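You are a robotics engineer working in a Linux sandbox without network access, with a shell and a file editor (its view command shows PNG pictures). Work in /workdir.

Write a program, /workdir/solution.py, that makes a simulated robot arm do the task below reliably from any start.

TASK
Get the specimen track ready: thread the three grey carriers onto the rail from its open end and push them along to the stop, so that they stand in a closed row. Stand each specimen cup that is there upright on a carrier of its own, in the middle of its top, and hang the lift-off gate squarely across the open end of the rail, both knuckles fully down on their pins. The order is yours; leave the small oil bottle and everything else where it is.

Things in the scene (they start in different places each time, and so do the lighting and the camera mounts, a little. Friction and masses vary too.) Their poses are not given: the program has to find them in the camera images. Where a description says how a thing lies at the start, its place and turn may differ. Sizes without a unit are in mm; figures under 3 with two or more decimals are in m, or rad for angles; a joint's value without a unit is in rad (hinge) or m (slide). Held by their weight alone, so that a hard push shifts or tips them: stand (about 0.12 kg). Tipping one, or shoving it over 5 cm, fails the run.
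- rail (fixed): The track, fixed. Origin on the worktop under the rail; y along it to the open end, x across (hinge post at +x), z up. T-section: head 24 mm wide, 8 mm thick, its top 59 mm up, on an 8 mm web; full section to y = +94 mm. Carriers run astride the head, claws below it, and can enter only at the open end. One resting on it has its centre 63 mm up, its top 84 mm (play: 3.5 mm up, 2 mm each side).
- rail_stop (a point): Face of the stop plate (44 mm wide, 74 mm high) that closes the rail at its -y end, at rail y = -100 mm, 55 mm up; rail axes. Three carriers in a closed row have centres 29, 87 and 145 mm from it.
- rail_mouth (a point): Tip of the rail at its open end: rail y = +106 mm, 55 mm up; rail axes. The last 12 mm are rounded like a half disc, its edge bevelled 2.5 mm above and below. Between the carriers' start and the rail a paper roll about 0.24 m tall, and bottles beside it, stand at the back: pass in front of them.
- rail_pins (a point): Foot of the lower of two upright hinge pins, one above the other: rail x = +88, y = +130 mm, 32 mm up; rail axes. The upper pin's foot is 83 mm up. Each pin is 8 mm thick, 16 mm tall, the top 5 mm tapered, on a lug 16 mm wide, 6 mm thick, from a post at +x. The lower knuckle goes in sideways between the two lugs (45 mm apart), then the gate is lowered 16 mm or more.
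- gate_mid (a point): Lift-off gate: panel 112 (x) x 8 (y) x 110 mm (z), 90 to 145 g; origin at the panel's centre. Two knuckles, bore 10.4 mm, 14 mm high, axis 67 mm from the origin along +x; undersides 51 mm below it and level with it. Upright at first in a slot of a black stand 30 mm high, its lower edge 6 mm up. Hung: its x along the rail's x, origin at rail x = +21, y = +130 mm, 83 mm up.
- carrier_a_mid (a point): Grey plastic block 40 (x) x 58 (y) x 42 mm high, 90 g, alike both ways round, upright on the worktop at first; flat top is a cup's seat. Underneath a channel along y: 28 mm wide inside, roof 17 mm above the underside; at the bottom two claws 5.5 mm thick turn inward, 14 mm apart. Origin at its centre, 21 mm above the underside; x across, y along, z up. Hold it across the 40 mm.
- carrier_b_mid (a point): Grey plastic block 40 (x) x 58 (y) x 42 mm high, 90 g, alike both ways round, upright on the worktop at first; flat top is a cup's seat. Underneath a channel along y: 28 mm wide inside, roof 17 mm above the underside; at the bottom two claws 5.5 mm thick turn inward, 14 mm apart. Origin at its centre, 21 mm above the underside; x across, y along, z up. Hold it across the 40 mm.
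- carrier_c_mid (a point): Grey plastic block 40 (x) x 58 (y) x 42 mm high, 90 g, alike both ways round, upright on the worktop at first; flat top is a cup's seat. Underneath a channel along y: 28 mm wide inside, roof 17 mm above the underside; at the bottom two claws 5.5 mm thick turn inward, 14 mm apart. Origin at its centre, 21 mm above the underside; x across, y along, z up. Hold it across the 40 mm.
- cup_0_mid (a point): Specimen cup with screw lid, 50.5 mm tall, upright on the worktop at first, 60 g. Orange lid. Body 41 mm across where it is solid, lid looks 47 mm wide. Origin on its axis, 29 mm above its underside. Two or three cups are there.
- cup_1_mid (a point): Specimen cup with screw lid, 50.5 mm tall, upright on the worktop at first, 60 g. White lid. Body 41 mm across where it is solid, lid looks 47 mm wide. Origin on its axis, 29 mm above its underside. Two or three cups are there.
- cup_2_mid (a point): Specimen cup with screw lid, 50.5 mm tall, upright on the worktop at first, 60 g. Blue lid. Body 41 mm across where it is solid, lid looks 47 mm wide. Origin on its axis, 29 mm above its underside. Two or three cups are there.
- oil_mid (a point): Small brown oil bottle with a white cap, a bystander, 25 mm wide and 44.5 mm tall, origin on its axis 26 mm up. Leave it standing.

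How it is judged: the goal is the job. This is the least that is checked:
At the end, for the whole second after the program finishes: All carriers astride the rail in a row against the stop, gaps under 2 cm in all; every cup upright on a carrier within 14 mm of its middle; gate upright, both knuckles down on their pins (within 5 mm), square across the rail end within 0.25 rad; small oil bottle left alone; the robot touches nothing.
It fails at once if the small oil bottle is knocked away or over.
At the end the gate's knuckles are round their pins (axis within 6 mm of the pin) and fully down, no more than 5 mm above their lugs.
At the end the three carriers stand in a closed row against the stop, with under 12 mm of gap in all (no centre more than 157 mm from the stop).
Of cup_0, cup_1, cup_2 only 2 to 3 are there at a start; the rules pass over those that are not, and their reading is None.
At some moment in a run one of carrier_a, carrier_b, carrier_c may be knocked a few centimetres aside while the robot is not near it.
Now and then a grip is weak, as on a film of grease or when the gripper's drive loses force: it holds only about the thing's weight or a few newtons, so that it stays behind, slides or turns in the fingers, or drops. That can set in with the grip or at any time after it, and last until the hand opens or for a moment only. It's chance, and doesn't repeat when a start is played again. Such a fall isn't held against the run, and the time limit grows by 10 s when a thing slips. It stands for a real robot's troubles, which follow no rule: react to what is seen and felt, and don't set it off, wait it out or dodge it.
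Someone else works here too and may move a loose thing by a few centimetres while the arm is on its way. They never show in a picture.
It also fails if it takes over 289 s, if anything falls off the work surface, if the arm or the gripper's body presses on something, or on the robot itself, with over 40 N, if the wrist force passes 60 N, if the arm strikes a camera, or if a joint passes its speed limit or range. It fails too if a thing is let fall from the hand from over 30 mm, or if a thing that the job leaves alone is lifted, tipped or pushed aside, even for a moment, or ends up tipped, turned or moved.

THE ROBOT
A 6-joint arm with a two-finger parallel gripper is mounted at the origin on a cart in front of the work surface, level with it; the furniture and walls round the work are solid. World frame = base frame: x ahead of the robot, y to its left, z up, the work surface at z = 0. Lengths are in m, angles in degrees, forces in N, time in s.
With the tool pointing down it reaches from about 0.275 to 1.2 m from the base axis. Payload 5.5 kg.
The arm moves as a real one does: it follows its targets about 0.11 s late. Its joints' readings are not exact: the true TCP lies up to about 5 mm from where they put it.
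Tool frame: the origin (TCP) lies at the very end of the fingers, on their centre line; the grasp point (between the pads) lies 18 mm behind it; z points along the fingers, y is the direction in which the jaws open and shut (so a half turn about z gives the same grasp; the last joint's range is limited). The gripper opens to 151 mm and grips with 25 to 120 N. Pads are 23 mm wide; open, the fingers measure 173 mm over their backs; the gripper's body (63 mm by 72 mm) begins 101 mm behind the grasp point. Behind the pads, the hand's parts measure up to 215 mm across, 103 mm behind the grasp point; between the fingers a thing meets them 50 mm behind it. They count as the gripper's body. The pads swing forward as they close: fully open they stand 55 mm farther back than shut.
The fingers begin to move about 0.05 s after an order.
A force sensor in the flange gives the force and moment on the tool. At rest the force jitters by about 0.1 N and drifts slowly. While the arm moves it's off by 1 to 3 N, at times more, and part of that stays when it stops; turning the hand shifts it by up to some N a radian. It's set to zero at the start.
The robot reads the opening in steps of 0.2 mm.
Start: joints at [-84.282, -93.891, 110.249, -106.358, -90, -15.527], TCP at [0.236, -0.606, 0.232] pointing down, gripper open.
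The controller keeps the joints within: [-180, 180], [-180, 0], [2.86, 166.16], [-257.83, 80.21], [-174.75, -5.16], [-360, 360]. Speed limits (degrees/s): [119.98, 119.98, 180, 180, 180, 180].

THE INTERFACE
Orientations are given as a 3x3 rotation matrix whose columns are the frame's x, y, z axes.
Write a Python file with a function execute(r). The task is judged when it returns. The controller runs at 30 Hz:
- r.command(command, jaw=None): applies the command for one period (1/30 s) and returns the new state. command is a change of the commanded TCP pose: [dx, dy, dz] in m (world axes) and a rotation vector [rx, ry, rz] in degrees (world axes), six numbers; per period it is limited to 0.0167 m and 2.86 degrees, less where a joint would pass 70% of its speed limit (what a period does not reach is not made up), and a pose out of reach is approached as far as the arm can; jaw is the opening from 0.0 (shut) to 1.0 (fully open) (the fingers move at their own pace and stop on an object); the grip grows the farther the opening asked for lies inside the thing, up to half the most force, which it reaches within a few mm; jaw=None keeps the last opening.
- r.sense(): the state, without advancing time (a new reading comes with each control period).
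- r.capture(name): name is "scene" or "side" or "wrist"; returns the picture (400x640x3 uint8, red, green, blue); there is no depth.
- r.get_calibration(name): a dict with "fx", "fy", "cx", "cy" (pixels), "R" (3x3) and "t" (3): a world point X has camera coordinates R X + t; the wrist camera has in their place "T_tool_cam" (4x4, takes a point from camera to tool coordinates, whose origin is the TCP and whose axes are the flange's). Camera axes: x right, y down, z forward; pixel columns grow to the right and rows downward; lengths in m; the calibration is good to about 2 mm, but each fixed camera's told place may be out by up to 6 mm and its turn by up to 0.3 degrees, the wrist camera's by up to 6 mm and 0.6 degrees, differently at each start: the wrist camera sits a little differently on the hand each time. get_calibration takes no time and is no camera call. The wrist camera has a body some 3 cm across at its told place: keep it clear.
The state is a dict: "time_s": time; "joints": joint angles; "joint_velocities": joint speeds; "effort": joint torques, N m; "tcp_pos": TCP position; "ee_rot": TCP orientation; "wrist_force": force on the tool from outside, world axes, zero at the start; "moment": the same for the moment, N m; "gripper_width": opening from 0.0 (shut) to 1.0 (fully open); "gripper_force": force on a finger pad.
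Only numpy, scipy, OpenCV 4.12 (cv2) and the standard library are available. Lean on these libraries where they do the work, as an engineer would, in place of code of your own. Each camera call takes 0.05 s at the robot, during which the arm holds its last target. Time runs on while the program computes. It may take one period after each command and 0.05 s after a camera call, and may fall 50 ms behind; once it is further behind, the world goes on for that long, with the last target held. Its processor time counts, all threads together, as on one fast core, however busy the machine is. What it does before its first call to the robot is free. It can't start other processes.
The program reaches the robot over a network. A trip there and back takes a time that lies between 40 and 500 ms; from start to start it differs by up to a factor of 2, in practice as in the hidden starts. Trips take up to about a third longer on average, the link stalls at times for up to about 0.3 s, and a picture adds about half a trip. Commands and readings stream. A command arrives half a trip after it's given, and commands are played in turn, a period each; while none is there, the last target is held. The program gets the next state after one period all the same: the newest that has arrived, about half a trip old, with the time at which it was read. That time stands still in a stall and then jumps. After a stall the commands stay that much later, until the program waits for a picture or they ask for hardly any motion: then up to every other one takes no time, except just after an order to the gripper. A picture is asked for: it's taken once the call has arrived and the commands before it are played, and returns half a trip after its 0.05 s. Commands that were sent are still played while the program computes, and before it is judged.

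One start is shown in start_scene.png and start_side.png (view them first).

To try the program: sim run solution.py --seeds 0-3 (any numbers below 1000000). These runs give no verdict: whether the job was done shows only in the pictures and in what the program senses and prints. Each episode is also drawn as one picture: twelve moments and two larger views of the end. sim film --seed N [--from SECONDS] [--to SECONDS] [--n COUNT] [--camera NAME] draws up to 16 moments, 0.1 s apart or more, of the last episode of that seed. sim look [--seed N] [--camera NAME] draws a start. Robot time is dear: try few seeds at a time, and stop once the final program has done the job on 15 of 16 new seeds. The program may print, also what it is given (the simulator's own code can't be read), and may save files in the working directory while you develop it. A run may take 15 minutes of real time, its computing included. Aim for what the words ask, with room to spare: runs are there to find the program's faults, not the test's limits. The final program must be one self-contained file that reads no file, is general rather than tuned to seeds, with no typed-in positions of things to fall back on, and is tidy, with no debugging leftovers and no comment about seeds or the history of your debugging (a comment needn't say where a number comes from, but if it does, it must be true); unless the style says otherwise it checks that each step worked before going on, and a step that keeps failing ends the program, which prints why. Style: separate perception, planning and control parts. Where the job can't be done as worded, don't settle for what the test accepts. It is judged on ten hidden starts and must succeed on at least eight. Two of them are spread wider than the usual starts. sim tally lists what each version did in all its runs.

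View /workdir/start_scene.png

View /workdir/start_side.png

```bash
cd /workdir; ls -la; sim --help; sim run --help; sim look --help; sim film --help; nproc; python3 -V
```

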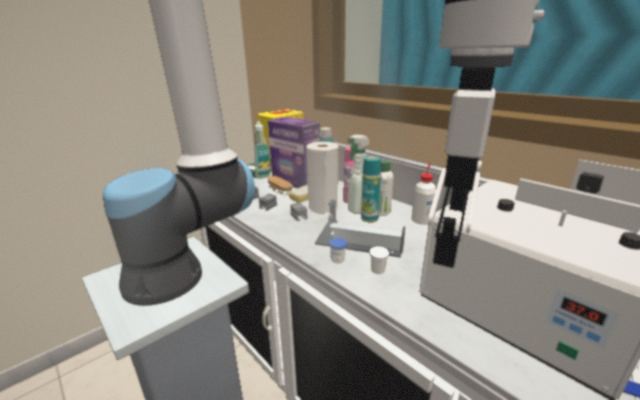

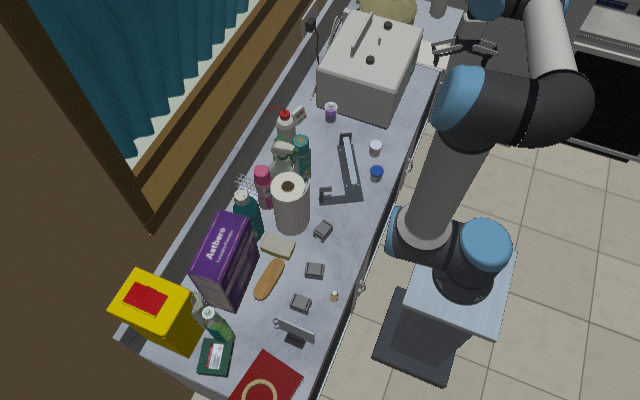

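```text
total 720
drwxr-xr-x  3 agent agent   4096 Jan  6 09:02 .
drwxr-xr-x 23 root  root    4096 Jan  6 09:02 ..
drwxr-xr-x  2 agent agent   4096 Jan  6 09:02 pics
-rw-r--r--  1 agent agent 375048 Jan  1  1970 start_scene.png
-rw-r--r--  1 agent agent 345441 Jan  1  1970 start_side.png
usage: sim [-h] {run,look,film,tally} ...

positional arguments:
  {run,look,film,tally}

options:
  -h, --help            show this help message and exit
usage: sim run [-h] [--seeds SEEDS] [--film] program

positional arguments:
  program

options:
  -h, --help     show this help message and exit
  --seeds SEEDS
  --film
usage: sim look [-h] [--seed SEED] [--camera CAMERA]

options:
  -h, --help       show this help message and exit
  --seed SEED
  --camera CAMERA
usage: sim film [-h] [--seed SEED] [--from START] [--to STOP] [--n N]
                [--camera CAMERA]

options:
  -h, --help       show this help message and exit
  --seed SEED
  --from START
  --to STOP
  --n N
  --camera CAMERA
4
Python 3.13.15
```

```bash
cd /workdir; for s in 1 2 3 4 5 6; do sim look --seed $s --camera side; done; sim look --seed 1 --camera wrist; sim look --seed 1; ls pics; sim tally; python3 -c "import matplotlib"
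```

```text
picture: /workdir/pics/look_1.png
picture: /workdir/pics/look_2.png
picture: /workdir/pics/look_3.png
picture: /workdir/pics/look_4.png
picture: /workdir/pics/look_5.png
picture: /workdir/pics/look_6.png
picture: /workdir/pics/look_7.png
picture: /workdir/pics/look_8.png
look_1.png
look_2.png
look_3.png
look_4.png
look_5.png
look_6.png
look_7.png
look_8.png
no runs yet
Traceback (most recent call last):
  File "<string>", line 1, in <module>
    import matplotlib
ModuleNotFoundError: No module named 'matplotlib'
```

```bash
cd /workdir; python3 -c "
import cv2,numpy as np
im=[cv2.imread(f'pics/look_{i}.png') for i in range(1,9)]
print([i.shape for i in im])
im=[cv2.resize(i,(960,600),interpolation=cv2.INTER_CUBIC) for i in im]
cv2.imwrite('m1.png',np.vstack([np.hstack(im[0:2]),np.hstack(im[2:4])]))
cv2.imwrite('m2.png',np.vstack([np.hstack(im[4:6]),np.hstack(im[6:8])]))
"
```

View /workdir/m1.png

View /workdir/m2.png

```text
[(400, 640, 3), (400, 640, 3), (400, 640, 3), (400, 640, 3), (400, 640, 3), (400, 640, 3), (400, 640, 3), (400, 640, 3)]
```

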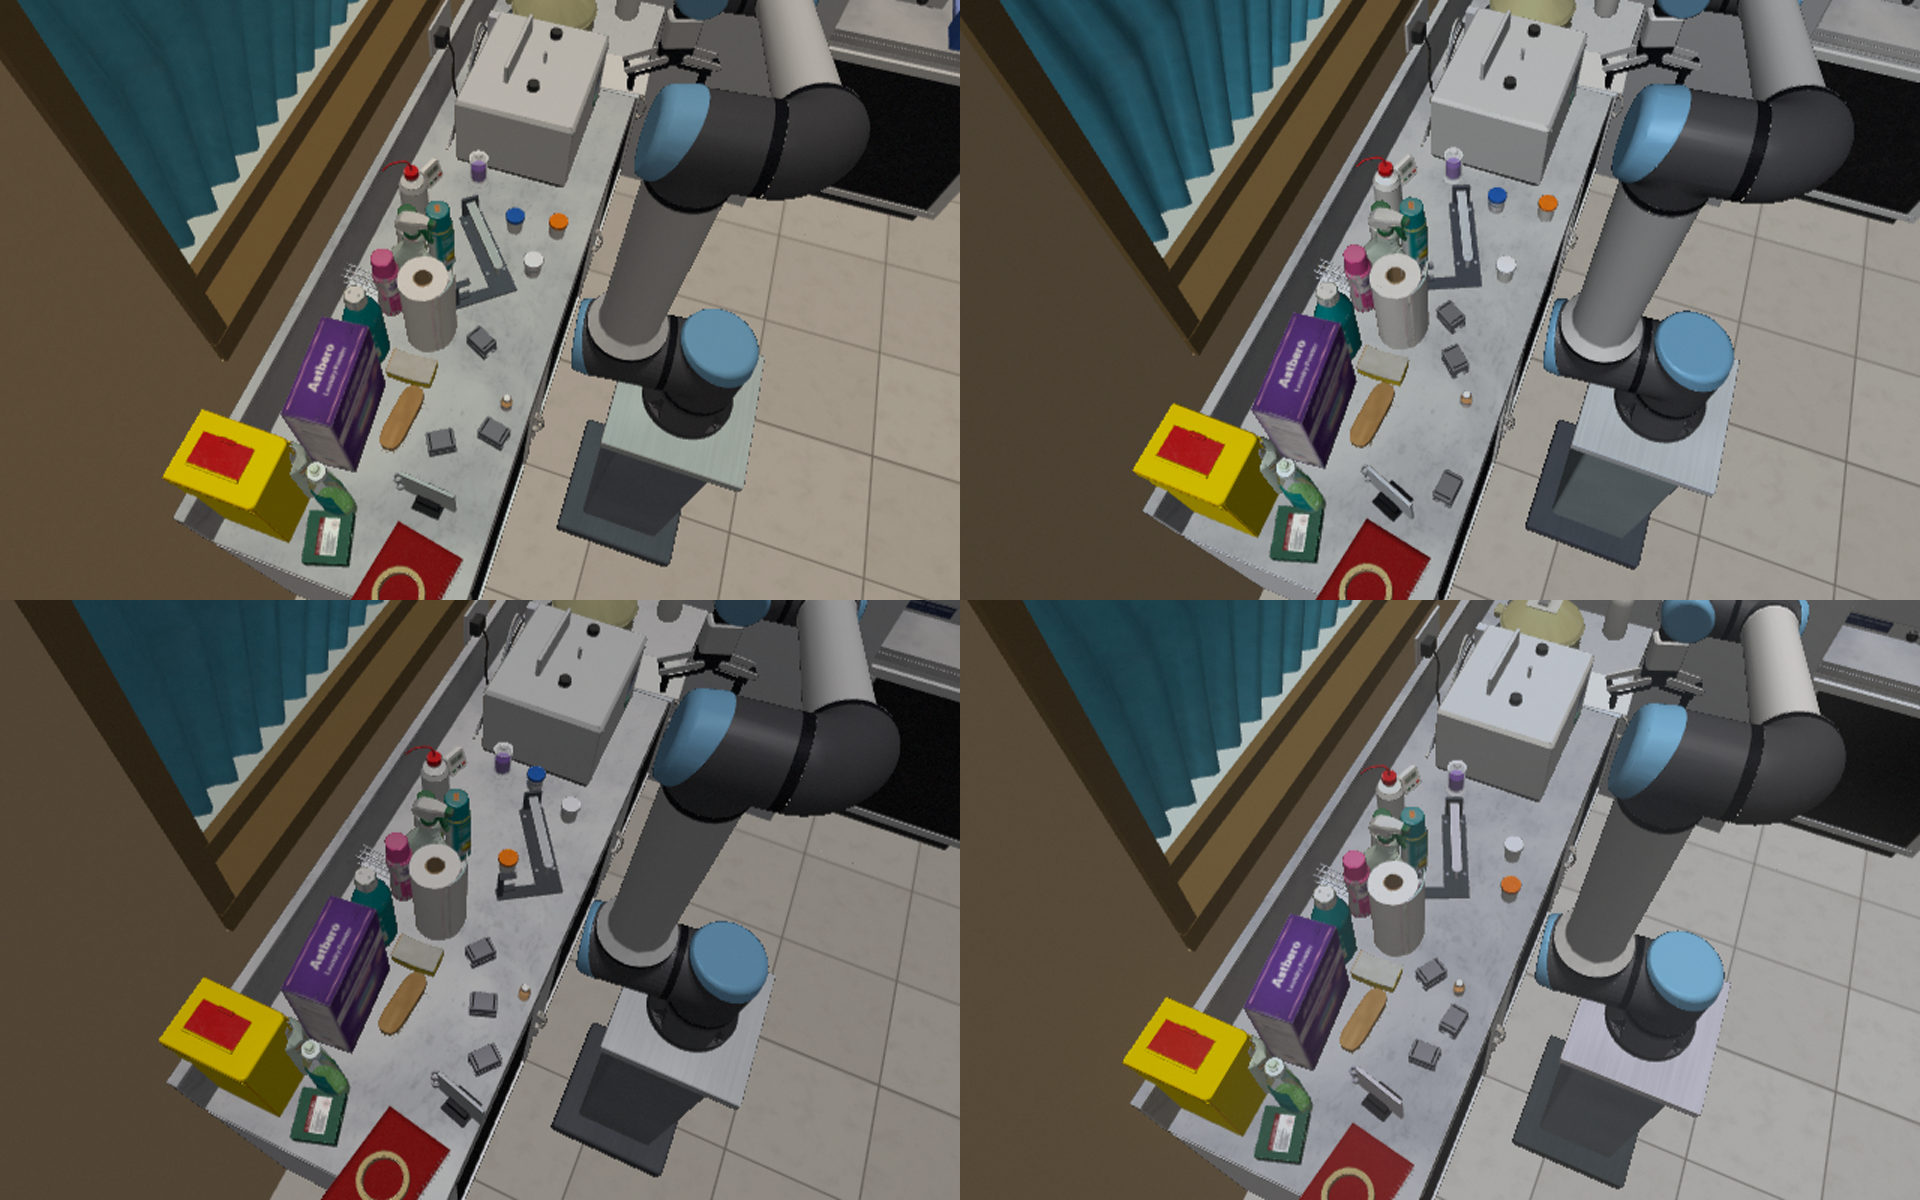

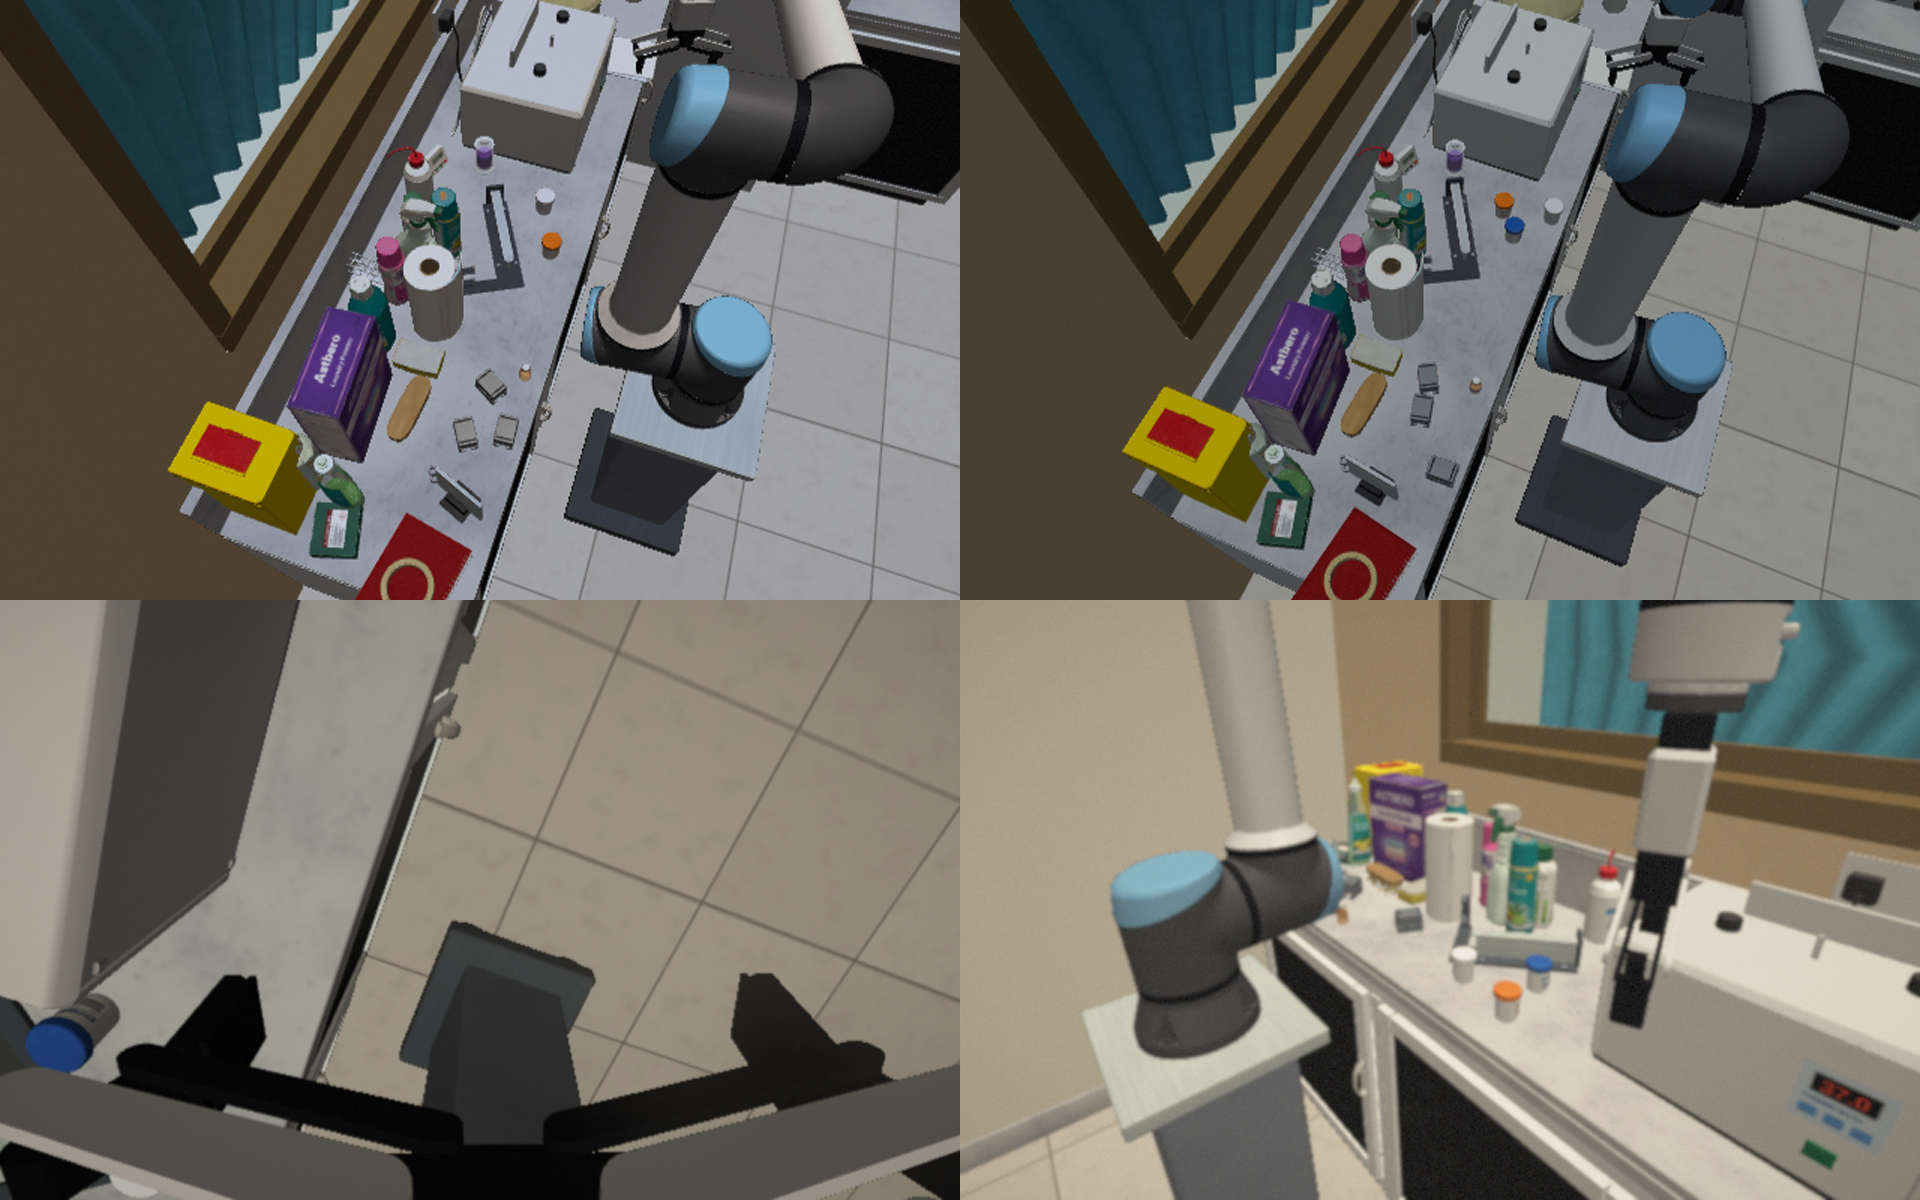

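```bash
cd /workdir; mkdir -p d; cat > p0.py <<'E'
import numpy as np, cv2, pickle
def execute(r):
    np.set_printoptions(precision=4,suppress=True)
    s=r.sense(); print(s)
    o={}
    for n in ('scene','side','wrist'):
        c=r.get_calibration(n); print(n,c); o[n]=(c,r.capture(n)); print(r.sense()['time_s'])
    pickle.dump(o,open('/workdir/d/p0.pkl','wb'))
    for j in (0.0,):
        for i in range(60):
            s=r.command([0]*6,j)
            if i%3==0: print(s['time_s'],s['gripper_width'],s['tcp_pos'],s['gripper_force'])
    cv2.imwrite('/workdir/d/shut.png',r.capture('wrist')[:,:,::-1])
E
sim run p0.py --seeds 1
```

```text
seed 1: ran (4.28 s)
  peaks (forces smoothed over 0.04 s; joint_speed as a share of its limit): {'wrist_N': 0.25, 'joint_speed': 0.0}
  printed:
    {'time_s': 0.0, 'joints': array([ -84.282 ,  -93.8905,  110.2486, -106.3583,  -90.0001,  -15.527 ]), 'joint_velocities': array([-0.0281,  0.0328, -0.1686,  0.0017,  0.1823,  0.1623]), 'effort': array([  0.0164, -40.3943, -47.1613,  -4.525 ,   0.0269,   0.0145]), 'tcp_pos': array([ 0.2355, -0.6058,  0.232 ]), 'ee_rot': array([[ 0.3624, -0.932 , -0.    ],
           [-0.932 , -0.3624, -0.    ],
           [ 0.    ,  0.    , -1.    ]]), 'wrist_force': array([0., 0., 0.]), 'moment': array([0.0099, 0.0066, 0.0037]), 'gripper_force': 0.0, 'gripper_width': 0.9994827586206897}
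    scene {'fx': 332.90145406991707, 'fy': 332.90145406991707, 'cx': 319.0591686354767, 'cy': 199.94635825748816, 'R': array([[ 0.7551, -0.6556, -0.0031],
           [-0.2733, -0.3104, -0.9105],
           [ 0.596 ,  0.6883, -0.4135]]), 't': array([-0.3991,  0.1987,  0.832 ])}
    0.175
    side {'fx': 462.73203029699687, 'fy': 462.73203029699687, 'cx': 317.47336000674517, 'cy': 204.35710945845364, 'R': array([[-0.9434, -0.3315, -0.0032],
           [-0.2848,  0.8154, -0.5039],
           [ 0.1697, -0.4745, -0.8637]]), 't': array([0.4532, 0.1988, 1.5112])}
    0.4167
    wrist {'fx': 403.07836245096763, 'fy': 403.07836245096763, 'cx': 326.67710133552384, 'cy': 198.18367237292017, 'T_tool_cam': array([[ 0.0007, -0.9309, -0.3653,  0.0998],
           [ 1.    ,  0.0004,  0.0008, -0.0062],
           [-0.0006, -0.3653,  0.9309, -0.2225],
           [ 0.    ,  0.    ,  0.    ,  1.    ]])}
    0.6583
    0.6917 0.9994827586206897 [ 0.2355 -0.6058  0.232 ] 0.0
    0.8 0.9994827586206897 [ 0.2355 -0.6058  0.232 ] 0.0
    0.9083 0.958448275862069 [ 0.2355 -0.6059  0.232 ] 0.0
    1.0 0.8822413793103449 [ 0.2355 -0.6058  0.232 ] 0.0
    1.0917 0.7869827586206898 [ 0.2355 -0.6058  0.232 ] 0.0
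    1.2 0.6521551724137932 [ 0.2355 -0.6058  0.232 ] 0.0
    1.3083 0.5158620689655172 [ 0.2355 -0.6058  0.232 ] 0.0
    1.4083 0.41034482758620694 [ 0.2355 -0.6059  0.232 ] 0.0
    1.4667 0.34879310344827585 [ 0.2355 -0.6058  0.232 ] 0.0
    1.6167 0.18905172413793103 [ 0.2355 -0.6058  0.232 ] 0.0
    1.7083 0.09232758620689656 [ 0.2355 -0.6058  0.232 ] 0.0
    1.8167 0.0014655172413793106 [ 0.2355 -0.6058  0.232 ] 0.0
    1.9083 0.0 [ 0.2355 -0.6058  0.232 ] 0.0
    2.0083 0.0 [ 0.2355 -0.6058  0.232 ] 0.0
    2.1083 0.0 [ 0.2355 -0.6058  0.232 ] 0.0
    2.2083 0.0 [ 0.2355 -0.6058  0.232 ] 0.0
    2.3 0.0 [ 0.2355 -0.6058  0.232 ] 0.0
    2.4083 0.0 [ 0.2355 -0.6058  0.232 ] 0.0
    2.5083 0.0 [ 0.2355 -0.6058  0.232 ] 0.0
    2.6 0.0 [ 0.2355 -0.6058  0.232 ] 0.0
seed 1 drawn, picture: /workdir/pics/film_1_1.png
1 run
```

```bash
cd /workdir; cat > ortho.py <<'E'
import numpy as np, cv2, pickle
o=pickle.load(open('d/p0.pkl','rb'))
c,im=o['side']
print(-c['R'].T@c['t'], -o['scene'][0]['R'].T@o['scene'][0]['t'])
def ortho(c,im,z):
    xs=np.arange(1.0,0.1,-0.001); ys=np.arange(0.8,-0.8,-0.001)
    X,Y=np.meshgrid(xs,ys,indexing='ij')
    P=np.stack([X,Y,0*X+z],-1)@c['R'].T+c['t']
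    u=(c['fx']*P[...,0]/P[...,2]+c['cx']).astype('f4');v=(c['fy']*P[...,1]/P[...,2]+c['cy']).astype('f4')
    O=cv2.remap(im[:,:,::-1].copy(),u,v,cv2.INTER_CUBIC)
    for x in np.arange(.2,1,.1): cv2.line(O,(0,int((1-x)*1000)),(1600,int((1-x)*1000)),(0,255,0),1);cv2.putText(O,'%.1f'%x,(0,int((1-x)*1000)),0,.5,(0,255,255))
    for y in np.arange(-.7,.8,.1): cv2.line(O,(int((.8-y)*1000),0),(int((.8-y)*1000),900),(0,255,0),1);cv2.putText(O,'%.1f'%y,(int((.8-y)*1000),15),0,.5,(0,255,255))
    return O
cv2.imwrite('m1.png',ortho(c,im,0))
E
python3 ortho.py
```

View /workdir/m1.png

View /workdir/d/shut.png

```text
[0.22773861 0.70525787 1.40693587] [-0.14024865 -0.77273344  0.52367373]
```

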